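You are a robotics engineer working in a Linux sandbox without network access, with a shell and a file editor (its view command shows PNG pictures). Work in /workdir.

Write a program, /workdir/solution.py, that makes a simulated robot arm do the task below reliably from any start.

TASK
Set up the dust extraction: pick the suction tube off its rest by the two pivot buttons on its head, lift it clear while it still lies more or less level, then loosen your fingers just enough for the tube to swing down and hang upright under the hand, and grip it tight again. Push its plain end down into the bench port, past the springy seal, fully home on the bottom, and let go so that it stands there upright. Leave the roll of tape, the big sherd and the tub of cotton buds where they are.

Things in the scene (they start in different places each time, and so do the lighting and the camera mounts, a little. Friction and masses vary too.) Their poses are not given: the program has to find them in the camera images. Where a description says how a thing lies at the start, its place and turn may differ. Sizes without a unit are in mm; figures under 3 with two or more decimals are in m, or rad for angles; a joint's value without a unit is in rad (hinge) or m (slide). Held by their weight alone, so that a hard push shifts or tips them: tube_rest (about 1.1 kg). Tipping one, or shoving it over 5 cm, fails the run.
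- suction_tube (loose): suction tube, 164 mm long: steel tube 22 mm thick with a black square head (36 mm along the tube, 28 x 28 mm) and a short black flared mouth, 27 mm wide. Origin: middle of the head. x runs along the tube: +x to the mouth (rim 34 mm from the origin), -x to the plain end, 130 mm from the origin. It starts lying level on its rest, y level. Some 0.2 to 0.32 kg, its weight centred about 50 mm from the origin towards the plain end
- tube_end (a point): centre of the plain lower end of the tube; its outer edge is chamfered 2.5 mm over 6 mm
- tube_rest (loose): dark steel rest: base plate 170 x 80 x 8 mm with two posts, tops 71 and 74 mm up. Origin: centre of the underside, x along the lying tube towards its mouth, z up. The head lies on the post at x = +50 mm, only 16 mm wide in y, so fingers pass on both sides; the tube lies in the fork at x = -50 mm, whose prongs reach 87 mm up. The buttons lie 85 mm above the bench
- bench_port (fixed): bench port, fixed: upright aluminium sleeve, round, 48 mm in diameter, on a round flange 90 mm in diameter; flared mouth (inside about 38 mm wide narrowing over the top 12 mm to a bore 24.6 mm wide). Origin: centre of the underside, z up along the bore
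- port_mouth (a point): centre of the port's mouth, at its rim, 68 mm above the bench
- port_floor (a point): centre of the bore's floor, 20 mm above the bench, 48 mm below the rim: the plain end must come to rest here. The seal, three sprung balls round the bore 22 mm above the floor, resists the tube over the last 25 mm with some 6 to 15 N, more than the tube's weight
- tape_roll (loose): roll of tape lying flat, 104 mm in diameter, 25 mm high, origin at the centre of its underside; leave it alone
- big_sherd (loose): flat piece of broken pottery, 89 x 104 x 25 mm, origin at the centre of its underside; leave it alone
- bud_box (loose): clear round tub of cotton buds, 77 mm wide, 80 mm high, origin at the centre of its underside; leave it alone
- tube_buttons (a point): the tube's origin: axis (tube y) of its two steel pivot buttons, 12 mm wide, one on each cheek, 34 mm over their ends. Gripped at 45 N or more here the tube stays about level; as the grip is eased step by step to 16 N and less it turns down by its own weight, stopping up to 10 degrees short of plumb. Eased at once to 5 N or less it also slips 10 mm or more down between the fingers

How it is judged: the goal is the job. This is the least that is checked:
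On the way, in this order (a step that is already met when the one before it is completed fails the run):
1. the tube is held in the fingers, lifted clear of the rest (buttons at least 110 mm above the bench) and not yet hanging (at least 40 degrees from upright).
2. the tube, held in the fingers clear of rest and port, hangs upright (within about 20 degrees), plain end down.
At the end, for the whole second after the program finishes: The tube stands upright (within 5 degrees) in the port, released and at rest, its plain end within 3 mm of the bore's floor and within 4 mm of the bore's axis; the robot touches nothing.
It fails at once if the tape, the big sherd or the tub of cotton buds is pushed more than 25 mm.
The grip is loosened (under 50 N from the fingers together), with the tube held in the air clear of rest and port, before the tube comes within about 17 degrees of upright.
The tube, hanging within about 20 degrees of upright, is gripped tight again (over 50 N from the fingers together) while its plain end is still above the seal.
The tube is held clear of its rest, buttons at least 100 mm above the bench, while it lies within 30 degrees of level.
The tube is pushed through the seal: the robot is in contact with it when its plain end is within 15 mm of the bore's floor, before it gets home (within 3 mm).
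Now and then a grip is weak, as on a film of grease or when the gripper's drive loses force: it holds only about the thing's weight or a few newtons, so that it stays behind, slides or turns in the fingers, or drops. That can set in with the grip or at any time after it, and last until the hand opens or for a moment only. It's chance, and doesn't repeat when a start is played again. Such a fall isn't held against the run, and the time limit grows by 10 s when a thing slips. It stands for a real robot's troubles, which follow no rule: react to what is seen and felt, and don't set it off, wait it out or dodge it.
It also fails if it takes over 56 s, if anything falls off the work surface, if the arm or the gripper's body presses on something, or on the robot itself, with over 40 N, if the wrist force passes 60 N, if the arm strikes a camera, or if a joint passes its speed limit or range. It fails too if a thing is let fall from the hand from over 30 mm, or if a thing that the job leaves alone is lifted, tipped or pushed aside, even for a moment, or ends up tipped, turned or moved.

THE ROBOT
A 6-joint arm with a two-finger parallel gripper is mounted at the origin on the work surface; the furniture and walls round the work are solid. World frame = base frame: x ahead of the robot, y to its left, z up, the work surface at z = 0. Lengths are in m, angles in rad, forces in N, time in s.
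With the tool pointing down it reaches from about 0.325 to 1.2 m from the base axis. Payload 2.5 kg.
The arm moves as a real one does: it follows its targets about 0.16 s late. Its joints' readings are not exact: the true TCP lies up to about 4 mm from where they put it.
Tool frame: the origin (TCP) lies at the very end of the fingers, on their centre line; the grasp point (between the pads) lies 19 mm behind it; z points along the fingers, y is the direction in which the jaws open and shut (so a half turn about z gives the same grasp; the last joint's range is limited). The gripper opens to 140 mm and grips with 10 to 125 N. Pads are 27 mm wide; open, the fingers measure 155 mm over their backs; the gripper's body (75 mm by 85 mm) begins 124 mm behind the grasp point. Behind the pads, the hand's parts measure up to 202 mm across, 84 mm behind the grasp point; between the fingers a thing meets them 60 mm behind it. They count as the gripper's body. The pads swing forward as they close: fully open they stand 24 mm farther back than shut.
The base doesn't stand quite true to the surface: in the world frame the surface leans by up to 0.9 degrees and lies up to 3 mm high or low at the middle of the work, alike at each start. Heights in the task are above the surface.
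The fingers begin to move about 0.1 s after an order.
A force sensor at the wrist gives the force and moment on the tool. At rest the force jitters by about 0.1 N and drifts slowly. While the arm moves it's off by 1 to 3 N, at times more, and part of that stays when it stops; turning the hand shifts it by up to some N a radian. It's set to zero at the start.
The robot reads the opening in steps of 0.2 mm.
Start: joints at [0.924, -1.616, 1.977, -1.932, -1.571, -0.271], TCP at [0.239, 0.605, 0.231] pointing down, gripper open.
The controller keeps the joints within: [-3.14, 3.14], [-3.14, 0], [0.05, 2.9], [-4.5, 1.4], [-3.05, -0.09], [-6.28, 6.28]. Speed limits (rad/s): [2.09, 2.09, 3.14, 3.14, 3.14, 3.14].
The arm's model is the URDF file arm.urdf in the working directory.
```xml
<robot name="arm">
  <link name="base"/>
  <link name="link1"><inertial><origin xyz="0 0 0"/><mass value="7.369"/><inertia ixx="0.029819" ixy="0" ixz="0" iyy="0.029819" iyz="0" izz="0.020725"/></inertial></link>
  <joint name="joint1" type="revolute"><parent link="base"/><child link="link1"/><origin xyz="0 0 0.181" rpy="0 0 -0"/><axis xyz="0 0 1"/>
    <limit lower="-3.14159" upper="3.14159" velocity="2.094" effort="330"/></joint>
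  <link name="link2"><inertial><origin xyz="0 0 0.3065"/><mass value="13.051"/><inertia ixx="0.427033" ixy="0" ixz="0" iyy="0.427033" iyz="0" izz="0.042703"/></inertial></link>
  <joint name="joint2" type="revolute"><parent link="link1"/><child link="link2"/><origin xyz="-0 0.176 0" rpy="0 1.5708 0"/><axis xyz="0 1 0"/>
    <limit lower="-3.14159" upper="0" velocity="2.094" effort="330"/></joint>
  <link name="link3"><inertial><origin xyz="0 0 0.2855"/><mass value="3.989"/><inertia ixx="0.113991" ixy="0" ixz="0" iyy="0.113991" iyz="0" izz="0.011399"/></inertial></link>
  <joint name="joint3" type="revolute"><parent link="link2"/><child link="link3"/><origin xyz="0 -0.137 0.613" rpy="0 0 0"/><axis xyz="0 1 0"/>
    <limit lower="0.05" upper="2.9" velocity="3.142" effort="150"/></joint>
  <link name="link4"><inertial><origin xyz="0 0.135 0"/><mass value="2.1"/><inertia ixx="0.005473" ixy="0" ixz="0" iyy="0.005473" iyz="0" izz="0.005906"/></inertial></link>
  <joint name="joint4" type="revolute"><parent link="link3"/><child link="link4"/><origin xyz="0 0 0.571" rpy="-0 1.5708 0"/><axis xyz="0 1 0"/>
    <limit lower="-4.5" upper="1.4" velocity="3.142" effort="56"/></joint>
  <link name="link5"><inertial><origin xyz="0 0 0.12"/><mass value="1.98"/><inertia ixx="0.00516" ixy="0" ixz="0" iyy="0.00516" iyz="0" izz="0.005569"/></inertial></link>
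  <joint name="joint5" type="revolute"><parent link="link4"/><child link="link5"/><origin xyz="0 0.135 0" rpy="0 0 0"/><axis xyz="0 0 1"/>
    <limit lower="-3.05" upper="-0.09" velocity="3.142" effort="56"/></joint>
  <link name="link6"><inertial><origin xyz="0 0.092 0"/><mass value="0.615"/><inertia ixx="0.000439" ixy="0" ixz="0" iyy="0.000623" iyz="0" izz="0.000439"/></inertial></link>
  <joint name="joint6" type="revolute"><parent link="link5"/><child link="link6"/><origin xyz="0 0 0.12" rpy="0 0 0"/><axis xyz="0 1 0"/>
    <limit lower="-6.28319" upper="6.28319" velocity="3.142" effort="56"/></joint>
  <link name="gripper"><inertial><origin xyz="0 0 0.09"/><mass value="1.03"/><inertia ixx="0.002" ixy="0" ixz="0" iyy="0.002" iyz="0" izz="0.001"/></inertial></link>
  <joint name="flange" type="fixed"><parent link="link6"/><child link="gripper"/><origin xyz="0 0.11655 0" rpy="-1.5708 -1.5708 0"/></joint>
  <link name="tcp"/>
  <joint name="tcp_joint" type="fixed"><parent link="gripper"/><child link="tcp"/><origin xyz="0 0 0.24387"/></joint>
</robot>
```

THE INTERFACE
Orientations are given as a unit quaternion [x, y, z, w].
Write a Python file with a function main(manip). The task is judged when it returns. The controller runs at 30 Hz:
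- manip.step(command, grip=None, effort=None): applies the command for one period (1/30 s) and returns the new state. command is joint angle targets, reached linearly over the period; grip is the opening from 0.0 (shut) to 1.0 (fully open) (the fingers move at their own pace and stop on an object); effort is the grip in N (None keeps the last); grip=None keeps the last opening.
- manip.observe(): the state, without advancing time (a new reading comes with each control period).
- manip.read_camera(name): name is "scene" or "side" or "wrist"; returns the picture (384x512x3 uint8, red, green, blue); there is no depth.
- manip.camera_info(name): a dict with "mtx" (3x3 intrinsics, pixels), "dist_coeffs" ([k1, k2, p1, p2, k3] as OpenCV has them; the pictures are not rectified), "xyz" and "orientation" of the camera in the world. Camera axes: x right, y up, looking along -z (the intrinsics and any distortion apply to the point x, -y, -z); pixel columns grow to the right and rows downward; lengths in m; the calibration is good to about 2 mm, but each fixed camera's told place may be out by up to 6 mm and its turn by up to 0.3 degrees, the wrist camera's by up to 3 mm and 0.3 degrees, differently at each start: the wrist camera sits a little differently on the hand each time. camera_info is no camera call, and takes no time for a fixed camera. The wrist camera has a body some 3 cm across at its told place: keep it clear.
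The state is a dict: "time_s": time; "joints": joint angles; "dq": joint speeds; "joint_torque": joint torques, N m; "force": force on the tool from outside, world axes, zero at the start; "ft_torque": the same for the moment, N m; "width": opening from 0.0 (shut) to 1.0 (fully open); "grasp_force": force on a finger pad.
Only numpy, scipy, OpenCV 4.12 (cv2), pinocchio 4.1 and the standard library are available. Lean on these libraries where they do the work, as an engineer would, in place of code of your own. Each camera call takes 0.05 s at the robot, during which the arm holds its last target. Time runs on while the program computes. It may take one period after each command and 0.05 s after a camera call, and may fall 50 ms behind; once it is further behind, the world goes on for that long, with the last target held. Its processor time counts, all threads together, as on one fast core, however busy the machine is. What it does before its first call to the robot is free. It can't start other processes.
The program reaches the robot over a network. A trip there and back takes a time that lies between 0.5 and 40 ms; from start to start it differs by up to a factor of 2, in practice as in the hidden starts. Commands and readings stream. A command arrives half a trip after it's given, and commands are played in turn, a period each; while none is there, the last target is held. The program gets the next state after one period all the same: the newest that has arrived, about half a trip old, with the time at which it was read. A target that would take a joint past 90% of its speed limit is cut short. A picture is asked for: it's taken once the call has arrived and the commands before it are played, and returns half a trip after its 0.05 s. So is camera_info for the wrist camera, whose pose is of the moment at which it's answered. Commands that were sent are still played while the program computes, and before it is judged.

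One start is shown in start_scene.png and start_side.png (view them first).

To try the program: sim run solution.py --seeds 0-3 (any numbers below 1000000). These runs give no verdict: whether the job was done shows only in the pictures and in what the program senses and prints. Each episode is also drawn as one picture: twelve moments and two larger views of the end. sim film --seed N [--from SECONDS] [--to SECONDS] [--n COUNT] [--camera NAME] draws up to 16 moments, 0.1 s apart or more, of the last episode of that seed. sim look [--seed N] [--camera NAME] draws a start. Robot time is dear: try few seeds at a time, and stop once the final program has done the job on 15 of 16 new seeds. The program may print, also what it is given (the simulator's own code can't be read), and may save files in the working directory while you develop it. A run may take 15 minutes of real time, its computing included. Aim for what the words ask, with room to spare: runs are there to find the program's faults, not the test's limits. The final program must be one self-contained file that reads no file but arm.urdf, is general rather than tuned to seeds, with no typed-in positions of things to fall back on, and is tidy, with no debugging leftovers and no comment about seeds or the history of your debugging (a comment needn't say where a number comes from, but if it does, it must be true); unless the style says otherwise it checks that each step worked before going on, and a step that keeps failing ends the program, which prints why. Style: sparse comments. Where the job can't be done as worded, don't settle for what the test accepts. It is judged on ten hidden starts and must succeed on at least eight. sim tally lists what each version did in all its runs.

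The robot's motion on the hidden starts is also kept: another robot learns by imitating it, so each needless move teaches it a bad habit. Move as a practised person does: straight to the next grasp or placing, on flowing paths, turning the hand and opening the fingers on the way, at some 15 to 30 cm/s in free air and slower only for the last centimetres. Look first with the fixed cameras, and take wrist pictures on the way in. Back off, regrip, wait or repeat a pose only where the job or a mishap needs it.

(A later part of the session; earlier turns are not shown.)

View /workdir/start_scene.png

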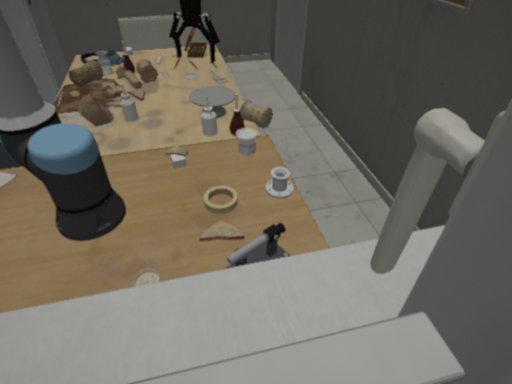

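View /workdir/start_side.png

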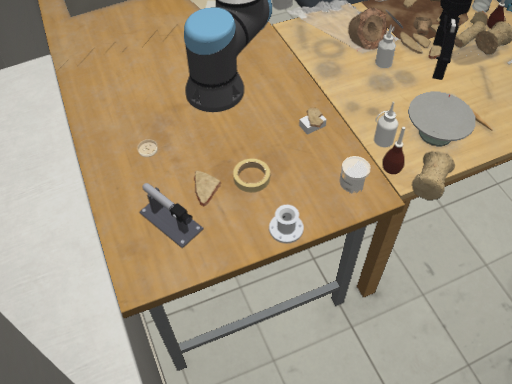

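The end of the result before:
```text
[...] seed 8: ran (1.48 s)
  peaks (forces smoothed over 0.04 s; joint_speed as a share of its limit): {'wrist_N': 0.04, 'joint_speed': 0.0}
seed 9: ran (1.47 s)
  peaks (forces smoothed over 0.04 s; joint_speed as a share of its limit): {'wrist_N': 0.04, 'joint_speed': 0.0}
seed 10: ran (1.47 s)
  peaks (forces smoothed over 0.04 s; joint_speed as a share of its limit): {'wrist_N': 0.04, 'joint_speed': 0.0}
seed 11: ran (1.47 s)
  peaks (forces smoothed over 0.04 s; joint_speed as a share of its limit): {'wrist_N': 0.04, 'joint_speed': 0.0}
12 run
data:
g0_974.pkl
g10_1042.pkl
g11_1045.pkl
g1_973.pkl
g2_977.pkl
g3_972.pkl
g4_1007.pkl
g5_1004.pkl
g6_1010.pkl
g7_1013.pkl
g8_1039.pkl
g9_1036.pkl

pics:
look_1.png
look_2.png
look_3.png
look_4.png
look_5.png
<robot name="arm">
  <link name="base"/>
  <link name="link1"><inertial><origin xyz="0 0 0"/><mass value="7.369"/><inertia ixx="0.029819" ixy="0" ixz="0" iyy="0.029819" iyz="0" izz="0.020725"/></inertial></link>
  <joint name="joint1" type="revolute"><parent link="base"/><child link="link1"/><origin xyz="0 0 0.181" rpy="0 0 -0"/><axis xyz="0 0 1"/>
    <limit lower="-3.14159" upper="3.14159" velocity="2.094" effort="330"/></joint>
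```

```bash
cd /workdir; cat > mont.py <<'E'
import pickle,glob,cv2,numpy as np
D=[pickle.load(open(f,'rb')) for f in sorted(glob.glob('data/g*'))]
for c in ('side','scene'):
    im=np.vstack([np.hstack([D[r*4+k][c][0] for k in range(4)]) for r in range(3)])
    cv2.imwrite(f'pics/m_{c}.png',im[:,:,::-1])
E
python mont.py
```

View /workdir/pics/m_side.png

View /workdir/pics/m_scene.png

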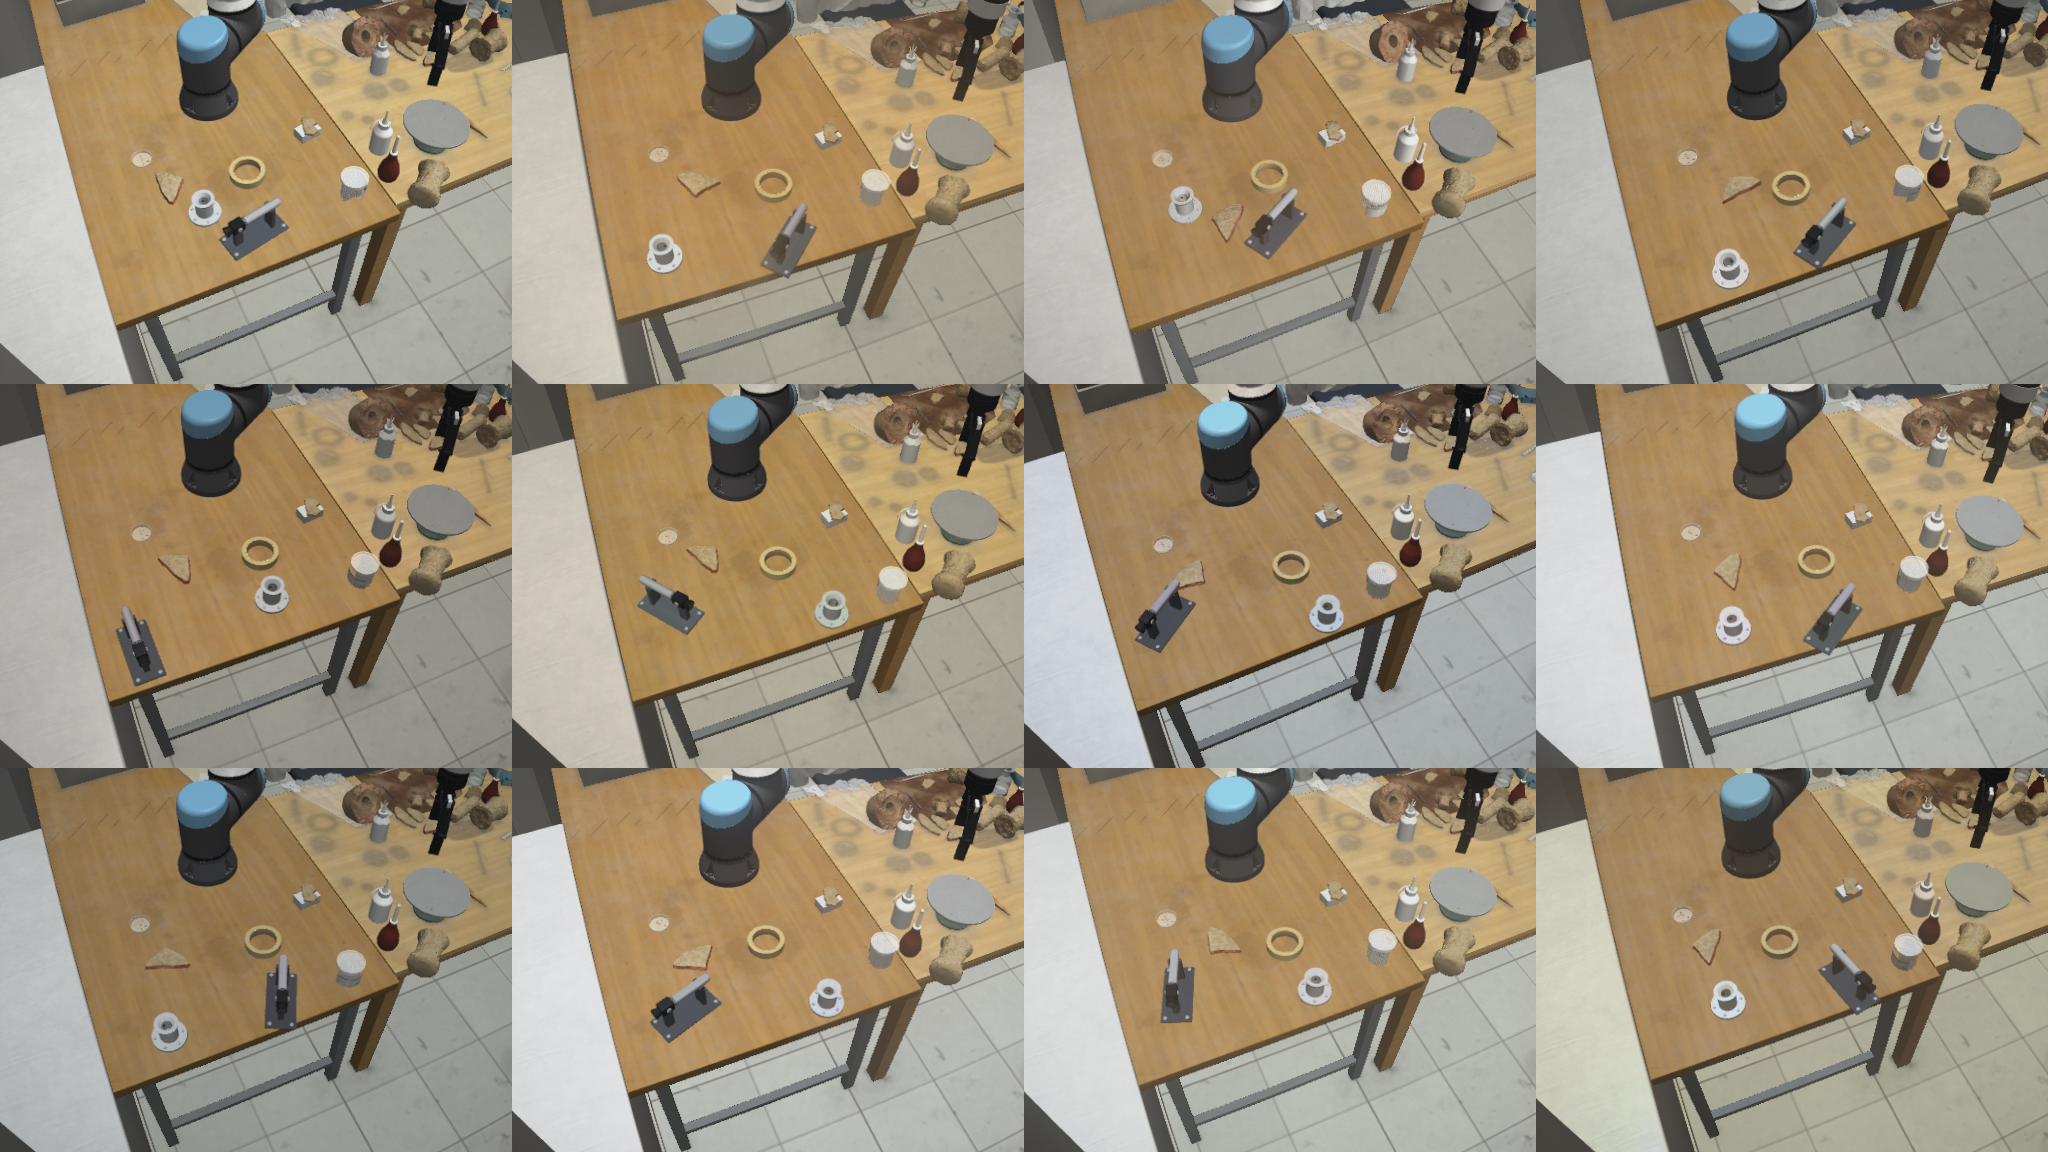

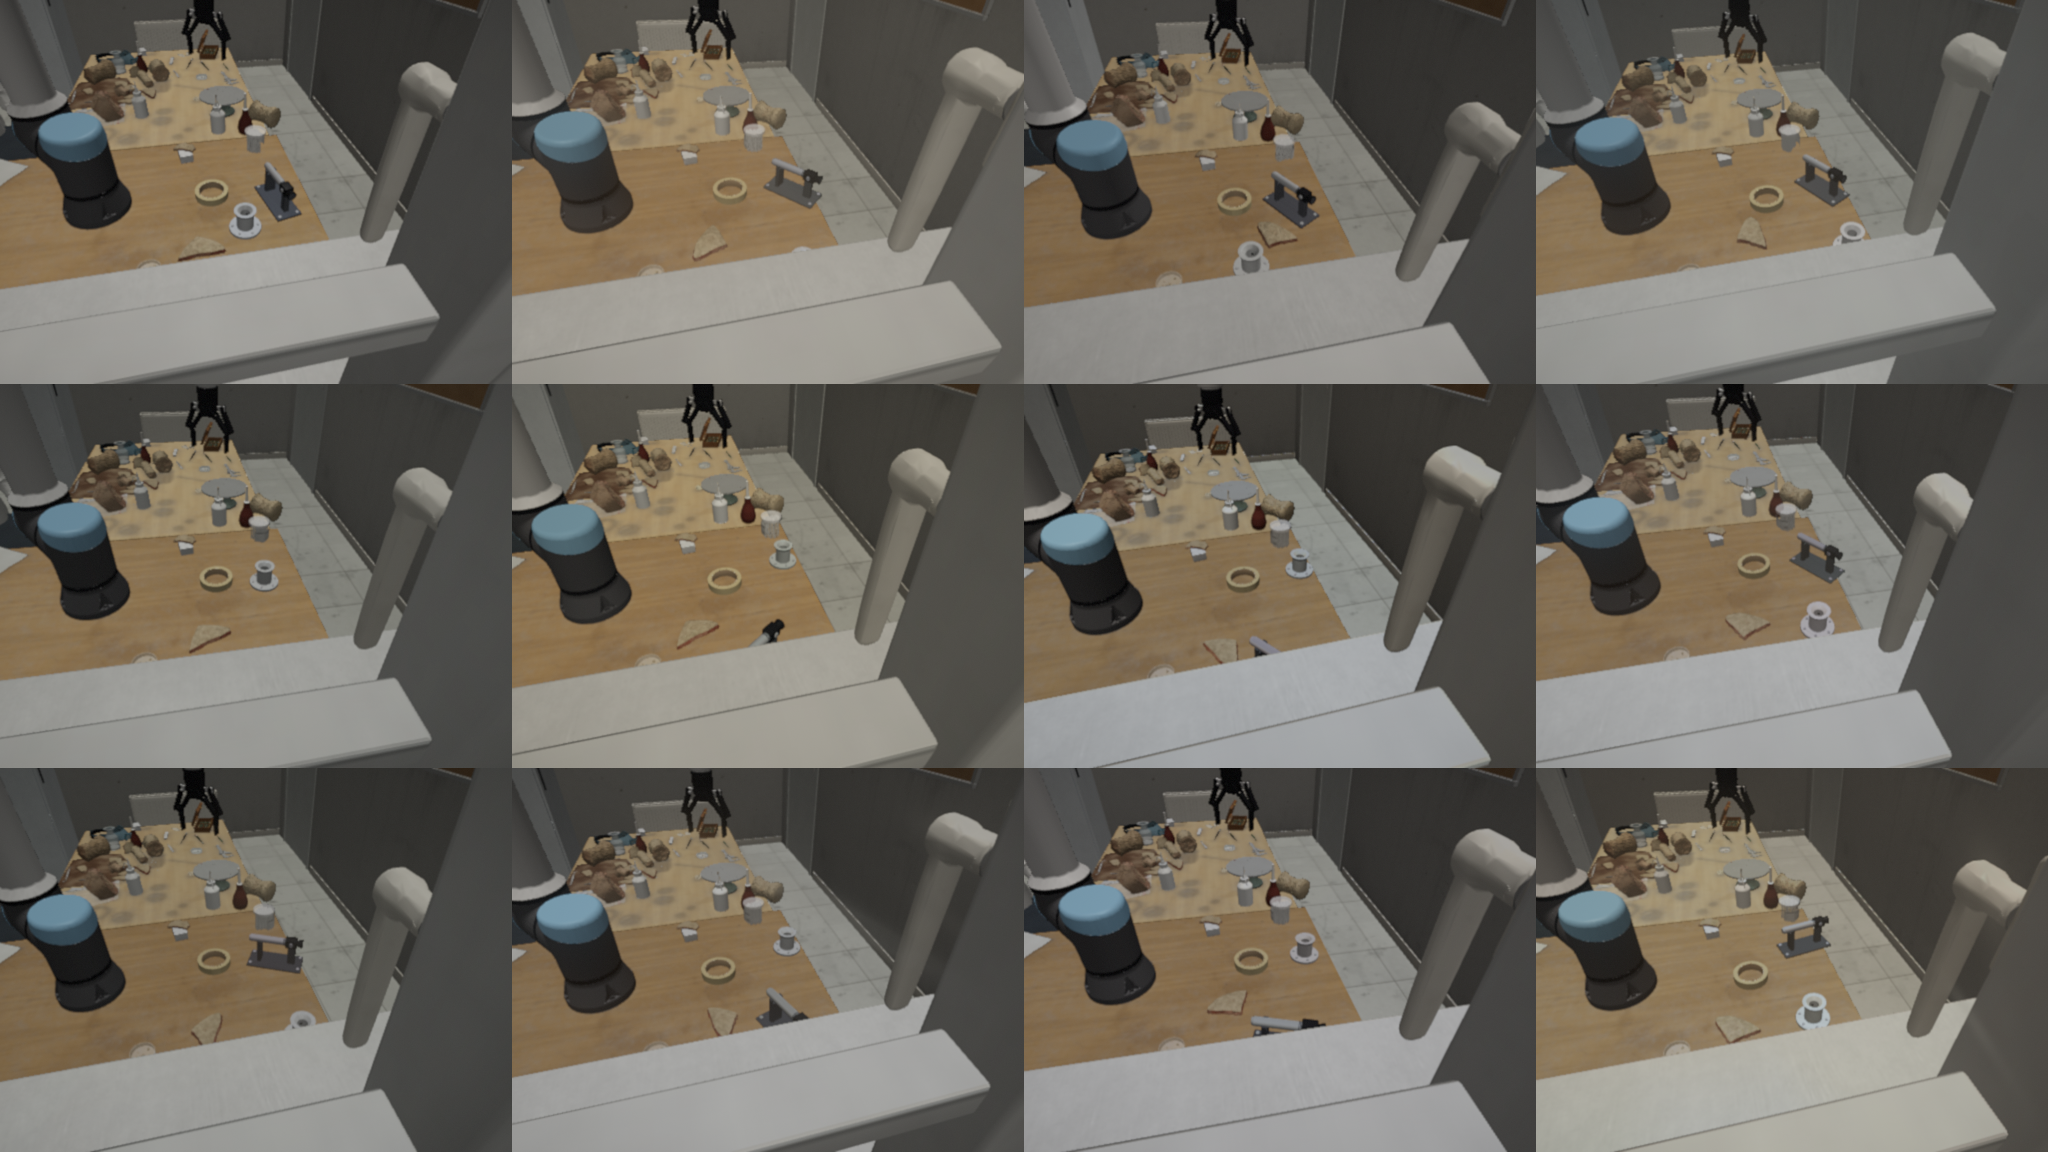

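```bash
cd /workdir; cat > top.py <<'E'
import pickle,glob,cv2,numpy as np
from scipy.spatial.transform import Rotation as Ro
D=[pickle.load(open(f,'rb')) for f in sorted(glob.glob('data/g*'))]
def proj(ci,P):
    R=Ro.from_quat(ci['orientation']).as_matrix()@np.diag([1,-1,-1])
    c=(P-ci['xyz'])@R
    n=c[...,:2]/c[...,2:]; n=n*(1+ci['dist_coeffs'][0]*(n**2).sum(-1,keepdims=True))
    return n*ci['mtx'][0,0]+ci['mtx'][:2,2]
if __name__=='__main__':
  xs=np.arange(0.1,0.8,.002);ys=np.arange(-.5,.5,.002)
  X,Y=np.meshgrid(xs,ys,indexing='ij')
  out=[]
  for d in D:
    im,ci=d['side'];uv=proj(ci,np.stack([X,Y,0*X],-1)).astype('f4')
    t=cv2.remap(im,uv[...,0],uv[...,1],cv2.INTER_LINEAR)
    for k in range(0,500,50): t[::4,k]=0
    for k in range(0,350,50): t[k,::4]=0
    out.append(t)
  cv2.imwrite('pics/top.png',np.vstack([np.hstack(out[r*3:r*3+3]) for r in range(4)])[:,:,::-1])
  cv2.imwrite('pics/crop.png',np.vstack([np.hstack([cv2.resize(D[k]['side'][0][150:310,90:400],None,fx=3,fy=3,interpolation=cv2.INTER_CUBIC) for k in ks]) for ks in ((0,1),(5,8))])[:,:,::-1])
E
python top.py
```

View /workdir/pics/top.png

View /workdir/pics/crop.png

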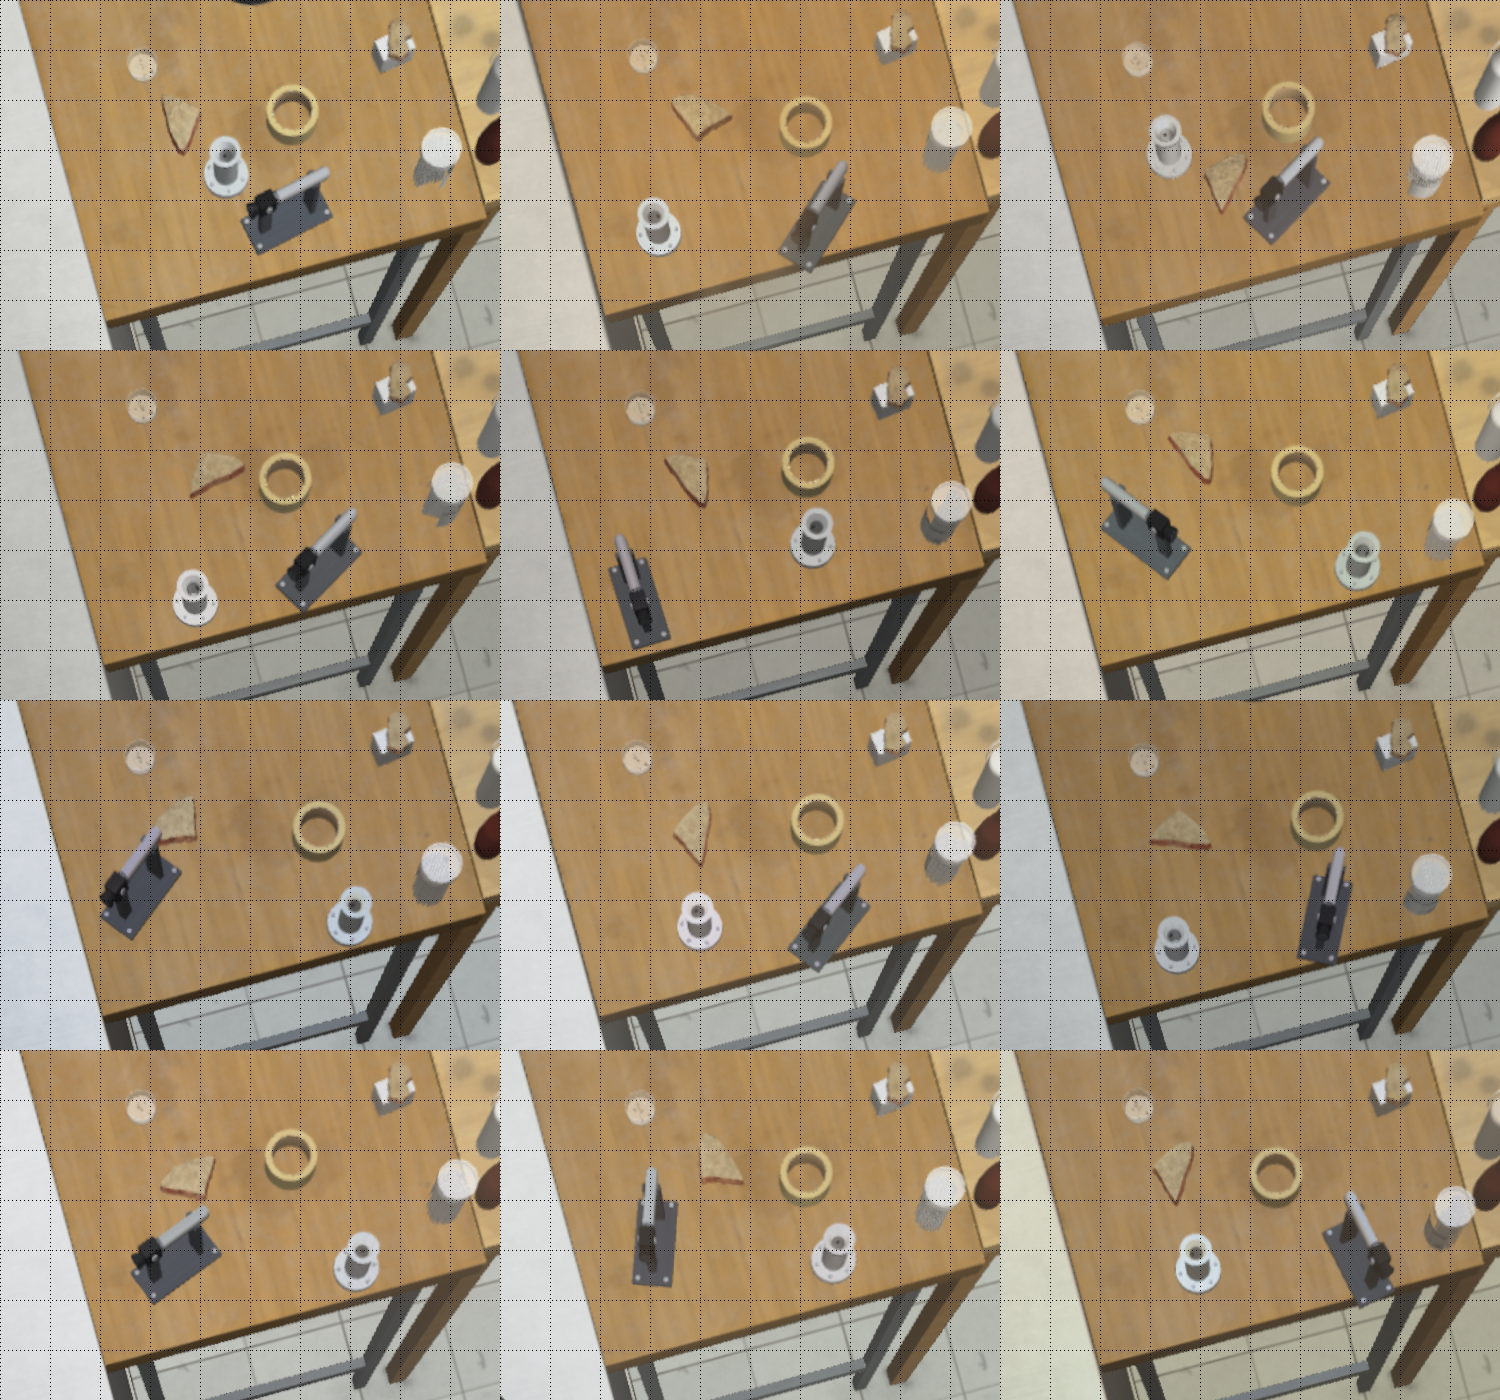

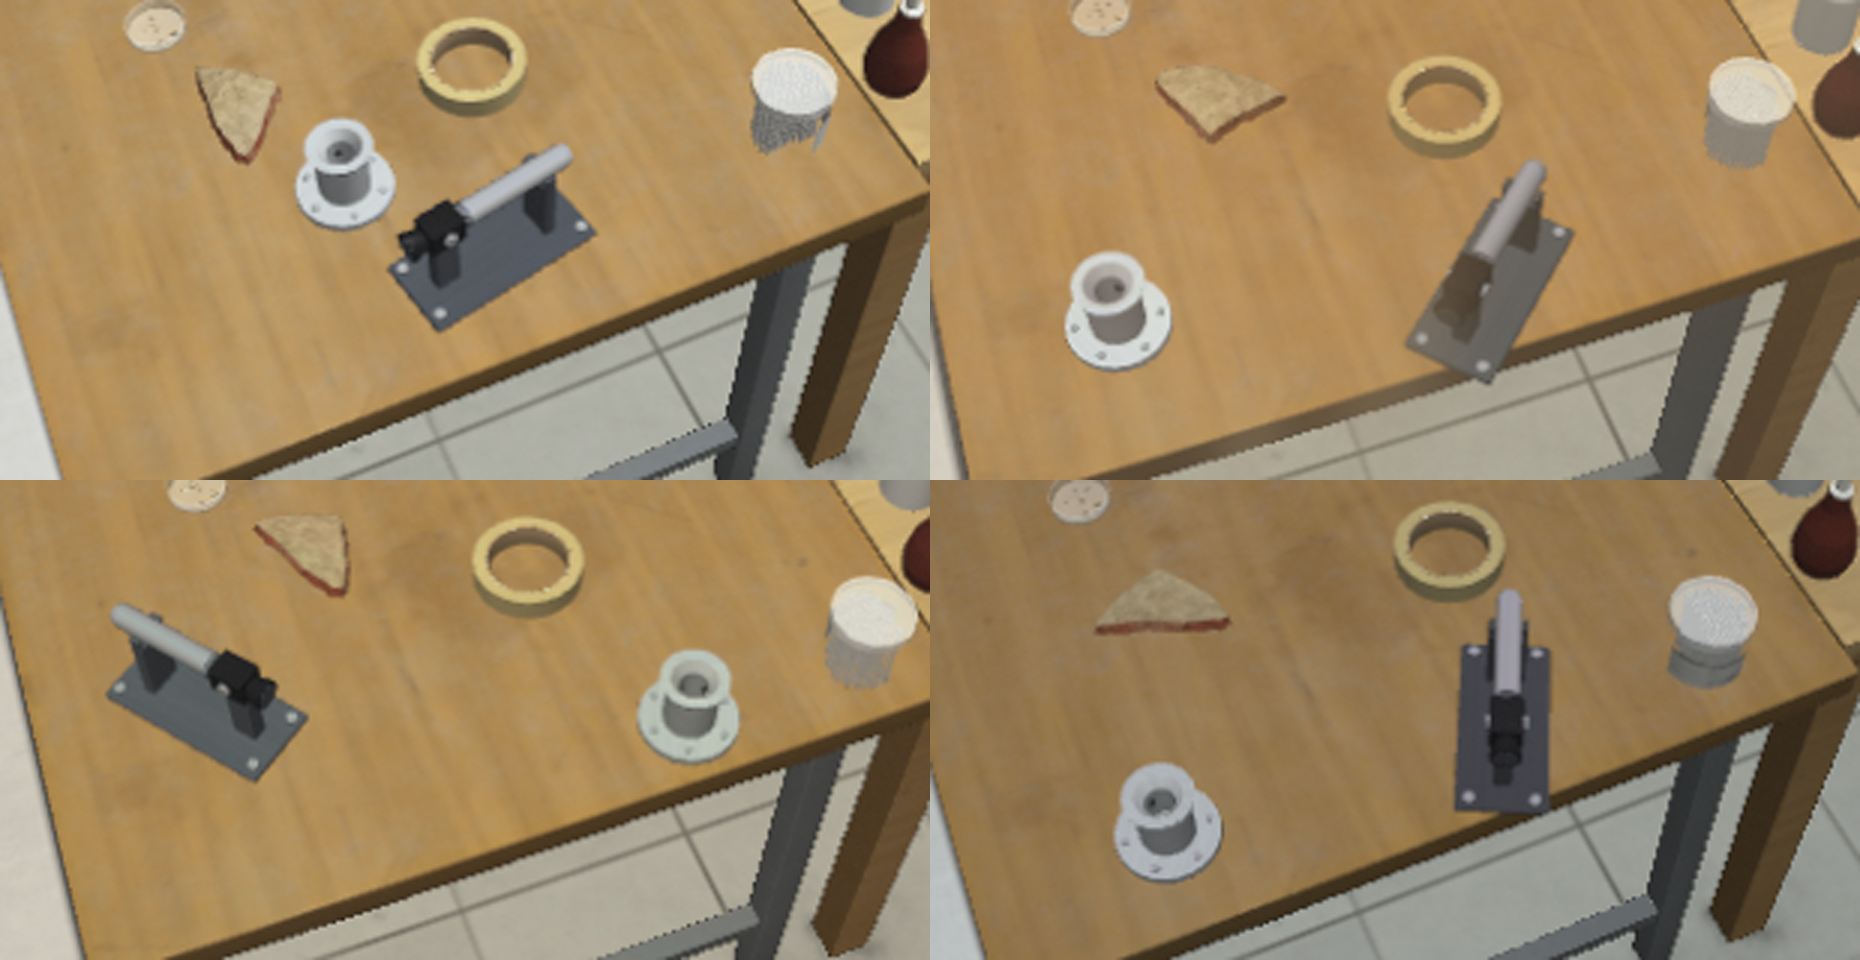

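```bash
cd /workdir; cat > geo.py <<'E'
from top import *
import pinocchio as pin
np.set_printoptions(precision=4,suppress=True)
m=pin.buildModelFromUrdf('arm.urdf');dd=m.createData();f=m.getFrameId('tcp')
for d in D[:6]:
    pin.framesForwardKinematics(m,dd,d['state']['joints']);T=dd.oMf[f]
    ci=d['wrist'][1];R=Ro.from_quat(ci['orientation']).as_matrix()@np.diag([1,-1,-1])
    print(T.rotation.T@(ci['xyz']-T.translation),(T.rotation.T@R).ravel())
print(T)
def ray(ci,uv):
    n=cv2.undistortPoints(np.array([[uv]],float),ci['mtx'],ci['dist_coeffs'])[0,0]
    return Ro.from_quat(ci['orientation']).as_matrix()@np.diag([1,-1,-1])@np.r_[n,1]
d=D[0]
c1=d['side'][1];c2=d['scene'][1]
n1=np.cross(ray(c1,(45,70)),ray(c1,(112,310)));n2=np.cross(ray(c2,(5,288)),ray(c2,(350,237)))
for x in (.2,.4,.6,.7):
    print(x,np.linalg.solve([n1[1:],n2[1:]],[n1@c1['xyz']-n1[0]*x,n2@c2['xyz']-n2[0]*x]))
cv2.imwrite('pics/a.png',np.hstack([cv2.resize(d[c][0],None,fx=2,fy=2) for c in('side','scene')])[:,:,::-1])
cv2.imwrite('pics/b.png',np.vstack([np.hstack([D[r*3+k]['wrist'][0] for k in range(3)]) for r in range(2)])[:,:,::-1])
E
python geo.py
```

View /workdir/pics/a.png

View /workdir/pics/b.png

```text
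[ 0.0729 -0.0034 -0.2235] [-0.0012 -0.9765 -0.2154  1.     -0.0011 -0.0006  0.0003 -0.2154  0.9765]
[ 0.0729 -0.0034 -0.2235] [-0.0012 -0.9765 -0.2154  1.     -0.0011 -0.0005  0.0003 -0.2154  0.9765]
[ 0.0729 -0.0034 -0.2235] [-0.0012 -0.9765 -0.2154  1.     -0.0011 -0.0005  0.0003 -0.2154  0.9765]
[ 0.0729 -0.0034 -0.2235] [-0.0012 -0.9765 -0.2154  1.     -0.0011 -0.0005  0.0003 -0.2154  0.9765]
[ 0.0729 -0.0034 -0.2235] [-0.0012 -0.9765 -0.2154  1.     -0.0011 -0.0005  0.0003 -0.2154  0.9765]
[ 0.0729 -0.0034 -0.2235] [-0.0012 -0.9765 -0.2154  1.     -0.0011 -0.0005  0.0003 -0.2154  0.9765]
  R =
     0.36701     0.930217   3.5123e-06
    0.930217     -0.36701 -6.17519e-06
-4.45521e-06  5.53355e-06           -1
  p =  0.23857  0.60465 0.231206

0.2 [-0.4088  0.235 ]
0.4 [-0.3541  0.2345]
0.6 [-0.2994  0.2341]
0.7 [-0.272   0.2339]
```

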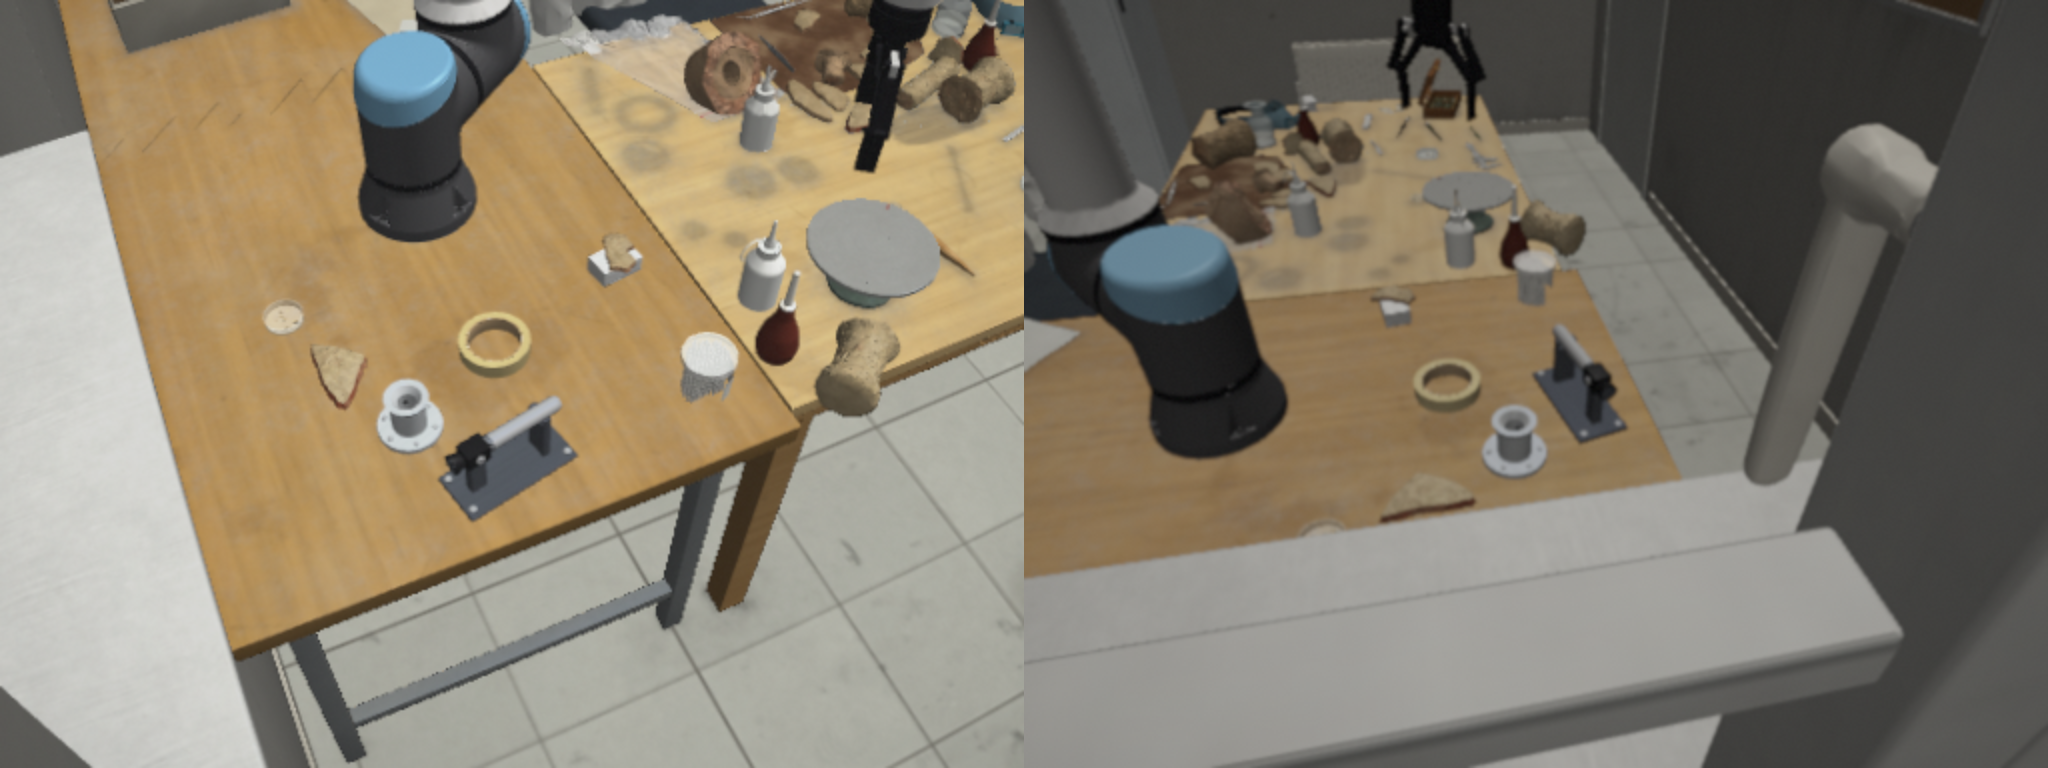

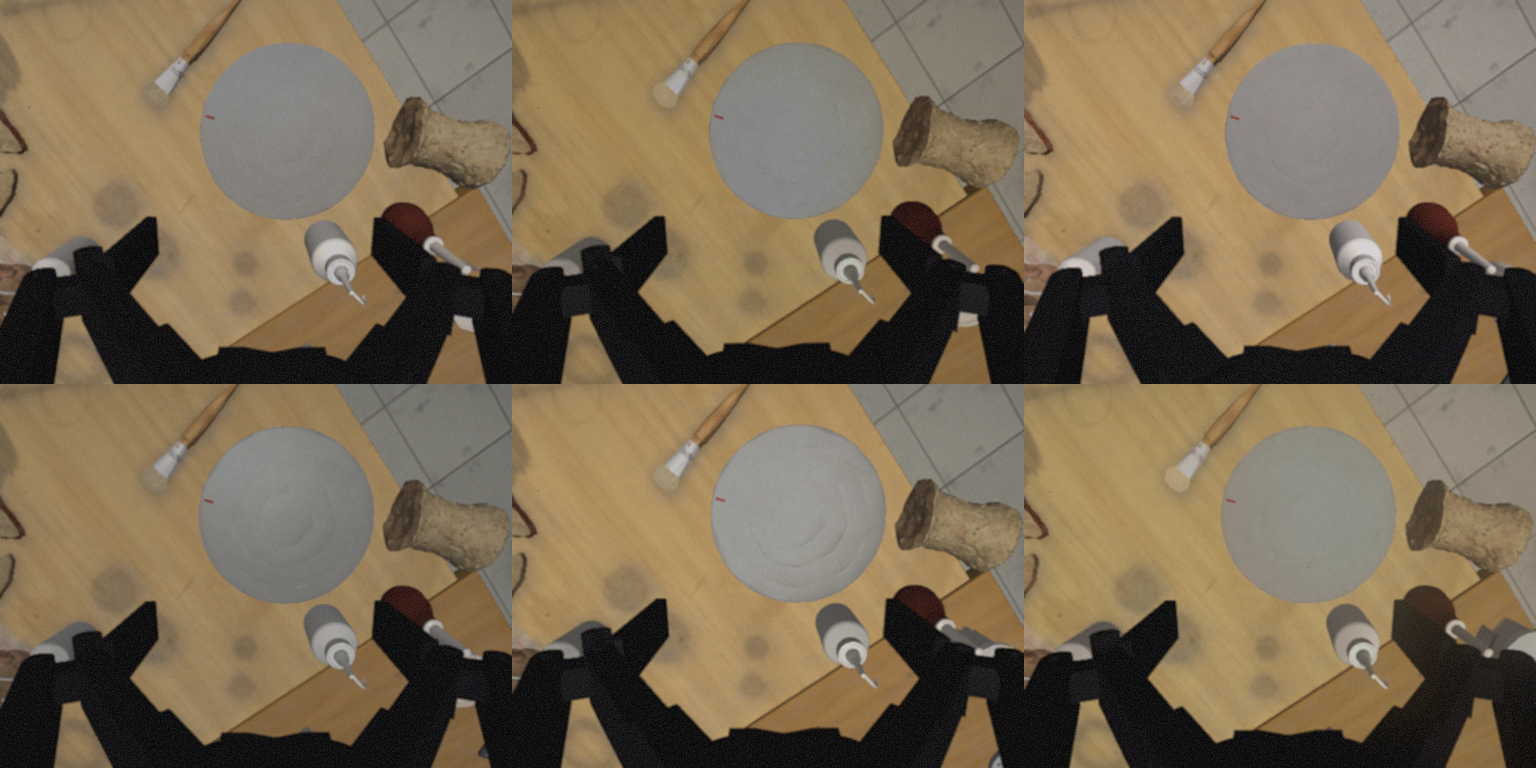

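```bash
cd /workdir; cat > vis.py <<'E'
import cv2
import numpy as np
from scipy.spatial.transform import Rotation

cv2.setNumThreads(1)
BUTTON_HEIGHT, RIM_HEIGHT, FLOOR_HEIGHT, TUBE_LENGTH = 0.085, 0.068, 0.020, 0.130

def pose(xyz=(0, 0, 0), yaw=0.0, pitch=0.0, roll=0.0):
    T = np.eye(4)
    T[:3, :3] = Rotation.from_euler("ZYX", [yaw, pitch, roll]).as_matrix()
    T[:3, 3] = xyz
    return T

def apply(T, points):
    return np.asarray(points) @ T[:3, :3].T + T[:3, 3]

def camera_pose(info):
    T = pose(info["xyz"])
    T[:3, :3] = Rotation.from_quat(info["orientation"]).as_matrix() @ np.diag([1, -1, -1])
    return T

class View:
    def __init__(self, image, info, T):
        self.image, self.K, self.k1, self.T = image.astype(np.float32), info["mtx"], info["dist_coeffs"][0], T

    def project(self, points):
        c = (points - self.T[:3, 3]) @ self.T[:3, :3]
        n = c[..., :2] / c[..., 2:]
        n = n * (1 + self.k1 * np.minimum((n * n).sum(-1, keepdims=True), 1.5))
        return n * np.diag(self.K)[:2] + self.K[:2, 2]

def sample(image, uv):
    return cv2.remap(image, uv.astype(np.float32), None, cv2.INTER_LINEAR, borderMode=cv2.BORDER_REPLICATE)

CELL = 0.004
GRID = np.stack(np.meshgrid(np.arange(0.15, 0.85, CELL), np.arange(-0.46, 0.46, CELL), indexing="ij"), -1)
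KX, KY = np.meshgrid(*[np.arange(-38, 39) * CELL] * 2, indexing="ij")

def layer(view, z):
    """Greyness (0 on wood) and relative brightness of the plane at height z, seen from above."""
    rgb = sample(view.image, view.project(np.dstack([GRID, np.full(GRID.shape[:2], z)])))
    warmth = (rgb[..., 0] - rgb[..., 2]) / (rgb[..., 0] + 25)
    wood = warmth > 0.3
    level = rgb.mean(-1)
    grey = np.clip((0.8 - warmth / np.median(warmth[wood])) / 0.35, 0, 1)
    return grey.astype(np.float32), (level / np.median(level[wood])).astype(np.float32)

def mean_under(image, mask):
    return cv2.filter2D(image, -1, (mask / mask.sum()).astype(np.float32), borderType=cv2.BORDER_REPLICATE)

def ramp(x, lo, hi):
    return np.clip((x - lo) / (hi - lo), 0, 1)

def find_port(view):
    r = np.hypot(KX, KY)
    grey, level = layer(view, 0.006)
    flange = mean_under(grey * ramp(level, 0.9, 1.3), (r > 0.030) & (r < 0.043))
    around = mean_under(grey, (r > 0.050) & (r < 0.062))
    grey, level = layer(view, RIM_HEIGHT)
    rim = mean_under(level, (r > 0.019) & (r < 0.026))
    hollow = np.clip(1 - mean_under(level, r < 0.013) / rim, 0, 0.3)
    score = flange - around + 2 * hollow + mean_under(grey, r < 0.026) - 1
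    best = np.unravel_index(score.argmax(), score.shape)
    return pose([*GRID[best], 0]), score

def find_tube(view, height, plate):
    grey, level = layer(view, height)
    steel, black = grey * ramp(level, 0.7, 1.0), ramp(level, 0.8, 0.4)
    if plate:
        low_grey, low_level = layer(view, 0.008)
        low_dark = low_grey * ramp(low_level, 1.1, 0.85)
    scores = []
    yaws = np.radians(np.arange(0, 360, 10))
    for yaw in yaws:
        x, y = KX * np.cos(yaw) + KY * np.sin(yaw), np.abs(KY * np.cos(yaw) - KX * np.sin(yaw))
        shaft = (x > -0.128) & (x < -0.022)
        s = (mean_under(steel, shaft & (y < 0.008)) - mean_under(steel, shaft & (y > 0.015) & (y < 0.027))
             + 0.7 * mean_under(black, (x > -0.016) & (x < 0.030) & (y < 0.013)))
        if plate:
            out = np.maximum(np.abs(x + 0.05) - 0.085, y - 0.04)
            s += mean_under(low_dark, out < 0) - mean_under(low_grey, (out > 0.004) & (out < 0.016))
        scores.append(s)
    scores = np.array(scores)
    k, i, j = np.unravel_index(scores.argmax(), scores.shape)
    return pose([*GRID[i, j], height], yaws[k]), scores
E
cat > t1.py <<'E'
from vis import *
import pickle,glob,time
D=[pickle.load(open(f,'rb')) for f in sorted(glob.glob('data/g*'))]
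for d in D:
    im,ci=d['side'];v=View(im,ci,camera_pose(ci))
    t=time.time();P,s=find_port(v);t1=time.time();T,s2=find_tube(v,.085,True);t2=time.time()
    far=np.linalg.norm(GRID-P[:2,3],axis=-1)>.05; far2=np.linalg.norm(GRID-T[:2,3],axis=-1)>.05
    print('port',P[:2,3].round(3),'%.2f %.2f'%(s.max(),s[far].max()),'tube',T[:2,3].round(3),round(np.degrees(np.arctan2(T[1,0],T[0,0]))),'%.2f %.2f'%(s2.max(),s2[:,far2].max()),'%.3f %.3f'%(t1-t,t2-t1))
E
python t1.py
```

```text
port [ 0.454 -0.048] 1.25 0.48 tube [0.562 0.028] -60 2.26 1.30 0.026 0.392
port [ 0.57  -0.184] 1.26 0.45 tube [0.594 0.108] -30 2.03 1.38 0.017 0.355
port [ 0.418 -0.16 ] 1.04 0.39 tube [0.542 0.04 ] -40 2.19 1.33 0.017 0.394
port [ 0.606 -0.108] 1.34 0.29 tube [0.578 0.104] -40 2.32 1.38 0.020 0.368
port [0.49  0.124] 1.26 0.53 tube [ 0.654 -0.204] 20 2.33 1.38 0.018 0.380
port [0.538 0.212] 1.23 0.37 tube [ 0.51  -0.168] 50 2.32 1.33 0.018 0.377
port [0.546 0.196] 1.29 0.44 tube [ 0.526 -0.252] -40 2.20 1.31 0.019 0.370
port [ 0.558 -0.1  ] 1.29 0.40 tube [0.59  0.128] -40 2.21 1.41 0.019 0.391
port [ 0.602 -0.148] 1.29 0.48 tube [0.586 0.14 ] -10 2.27 1.35 0.018 0.371
port [0.542 0.212] 1.21 0.41 tube [ 0.562 -0.188] -50 2.22 1.26 0.018 0.366
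port [0.526 0.164] 1.25 0.39 tube [ 0.538 -0.192] 0 2.30 1.39 0.018 0.366
port [ 0.542 -0.104] 1.28 0.55 tube [0.562 0.24 ] 30 2.02 1.31 0.018 0.344
```

```bash
cd /workdir; cat > mot.py <<'E'
import pinocchio as pin
DT = 1 / 30
PAD_BACK = 0.019

def hand_pose(v):
    """Pose of the grasp point for (x, y, z, yaw, pitch); at zero pitch the fingers point down."""
    return pose(v[:3], v[3], v[4], np.pi)

def ease(u, edge):
    """Progress along a move whose speed rises and falls smoothly over the share `edge` of its time."""
    u = min(max(u, 0.0), 1.0)
    if u > 0.5:
        return 1 - ease(1 - u, edge)
    if u < edge:
        return (u - edge / np.pi * np.sin(np.pi * u / edge)) / (2 - 2 * edge)
    return (u - edge / 2) / (1 - edge)

class Arm:
    def __init__(self, manip, model):
        self.manip, self.model, self.data = manip, model, model.createData()
        self.frame = model.getFrameId("tcp")
        self.state = manip.observe()
        self.q = np.array(self.state["joints"])
        T = self.fk(self.q)
        self.base = np.array([*T[:3, 3], np.arctan2(T[1, 0], T[0, 0]), 0.0])
        self.moves, self.clock, self.grip, self.effort = [], 0.0, None, None
        self.log=[]

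    def fk(self, q):
        pin.framesForwardKinematics(self.model, self.data, q)
        return self.data.oMf[self.frame].homogeneous @ pose([0, 0, -PAD_BACK])

    def ik(self, T, q):
        goal = pin.SE3(T @ pose([0, 0, PAD_BACK]))
        for _ in range(3):
            J = pin.computeFrameJacobian(self.model, self.data, q, self.frame)
            pin.framesForwardKinematics(self.model, self.data, q)
            q = q + np.linalg.solve(J, pin.log(self.data.oMf[self.frame].actInv(goal)).vector)
        return q

    @property
    def target(self):
        return self.base + sum(d * ease((self.clock - t) / T, e) for d, t, T, e in self.moves)

    @property
    def goal(self):
        return self.base + sum(m[0] for m in self.moves)

    @property
    def left(self):
        return max([t + T - self.clock for _, t, T, _ in self.moves], default=0.0)

    def add(self, delta, duration, delay=0.0, ramp_time=0.5):
        self.moves.append((np.array(delta, float), self.clock + delay, duration, min(0.5, ramp_time / duration)))

    def step(self):
        self.clock += DT
        self.q = self.ik(hand_pose(self.target), self.q)
        self.state = self.manip.step(self.q, self.grip, self.effort)
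        self.log.append(dict(self.state,cmd=self.q,effort=self.effort))

    def run(self, until_left=0.0):
        while self.left > until_left + 1e-6:
            self.step()

    def wait(self, t):
        for _ in range(round(t / DT)):
            self.step()
E
cat > c1.py <<'E'
import pickle,time
def main(manip):
    model=pin.buildModelFromUrdf('arm.urdf')
    arm=Arm(manip,model)
    ci=manip.camera_info('side');im=manip.read_camera('side');v=View(im,ci,camera_pose(ci))
    P,_=find_port(v);T,_=find_tube(v,.085,True)
    yaw=np.arctan2(T[1,0],T[0,0])
    shots=[]
    def shot(tag):
        t0=manip.observe();im=manip.read_camera('wrist');t1=manip.observe();ci=manip.camera_info('wrist');t2=manip.observe()
        shots.append(dict(tag=tag,im=im,ci=ci,s=(t0,t1,t2)))
        print(tag,[round(s['time_s'],3) for s in (t0,t1,t2)])
    arm.grip=.45
    arm.add(np.r_[T[:2,3],.26,yaw,0]-arm.goal,3.2)
    for l in (1.5,.9,.5):
        arm.run(l);shot('m')
    arm.run();arm.wait(.5);shot('hi')
    arm.add([0,0,-.1,0,0],.9);arm.run(.4);shot('m');arm.run();arm.wait(.5);shot('lo')
    arm.add([0,0,.08,0,0],.9);arm.run(.4)
    arm.add(np.r_[P[:2,3],.24,yaw,0]-arm.goal,1.6)
    arm.run(.8);shot('m');arm.run();arm.wait(.5);shot('port')
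    pickle.dump(dict(P=P,T=T,shots=shots,log=arm.log,side=(im,ci)),open('data/c_%d.pkl'%int(T[1,3]*1000+500),'wb'))
E
cat vis.py mot.py c1.py > run.py; sim run run.py --seeds 0-1; ls data pics
```

```text
seed 0: ran (9.86 s, 0.28 s of it while the program computed)
  peaks (forces smoothed over 0.04 s; joint_speed as a share of its limit): {'wrist_N': 1.67, 'joint_speed': 0.2}
  printed:
    m [2.033, 2.092, 2.1]
    m [2.7, 2.758, 2.767]
    m [3.167, 3.233, 3.233]
    hi [4.233, 4.3, 4.3]
    m [4.8, 4.858, 4.858]
    lo [5.758, 5.817, 5.825]
    m [7.125, 7.183, 7.192]
    port [8.492, 8.55, 8.558]
seed 1: ran (9.89 s, 0.3 s of it while the program computed)
  peaks (forces smoothed over 0.04 s; joint_speed as a share of its limit): {'wrist_N': 2.57, 'joint_speed': 0.35}
  printed:
    m [2.058, 2.117, 2.125]
    m [2.725, 2.792, 2.792]
    m [3.192, 3.25, 3.258]
    hi [4.258, 4.317, 4.325]
    m [4.825, 4.892, 4.892]
    lo [5.792, 5.85, 5.858]
    m [7.158, 7.225, 7.225]
    port [8.525, 8.583, 8.592]
seed 0 drawn, picture: /workdir/pics/film_14_0.png
seed 1 drawn, picture: /workdir/pics/film_14_1.png
2 run
data:
c_332.pkl
c_604.pkl
g0_974.pkl
g10_1042.pkl
g11_1045.pkl
g1_973.pkl
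g2_977.pkl
g3_972.pkl
g4_1007.pkl
g5_1004.pkl
g6_1010.pkl
g7_1013.pkl
g8_1039.pkl
g9_1036.pkl

pics:
a.png
b.png
crop.png
film_14_0.png
film_14_1.png
look_1.png
look_2.png
look_3.png
look_4.png
look_5.png
m_scene.png
m_side.png
top.png
```

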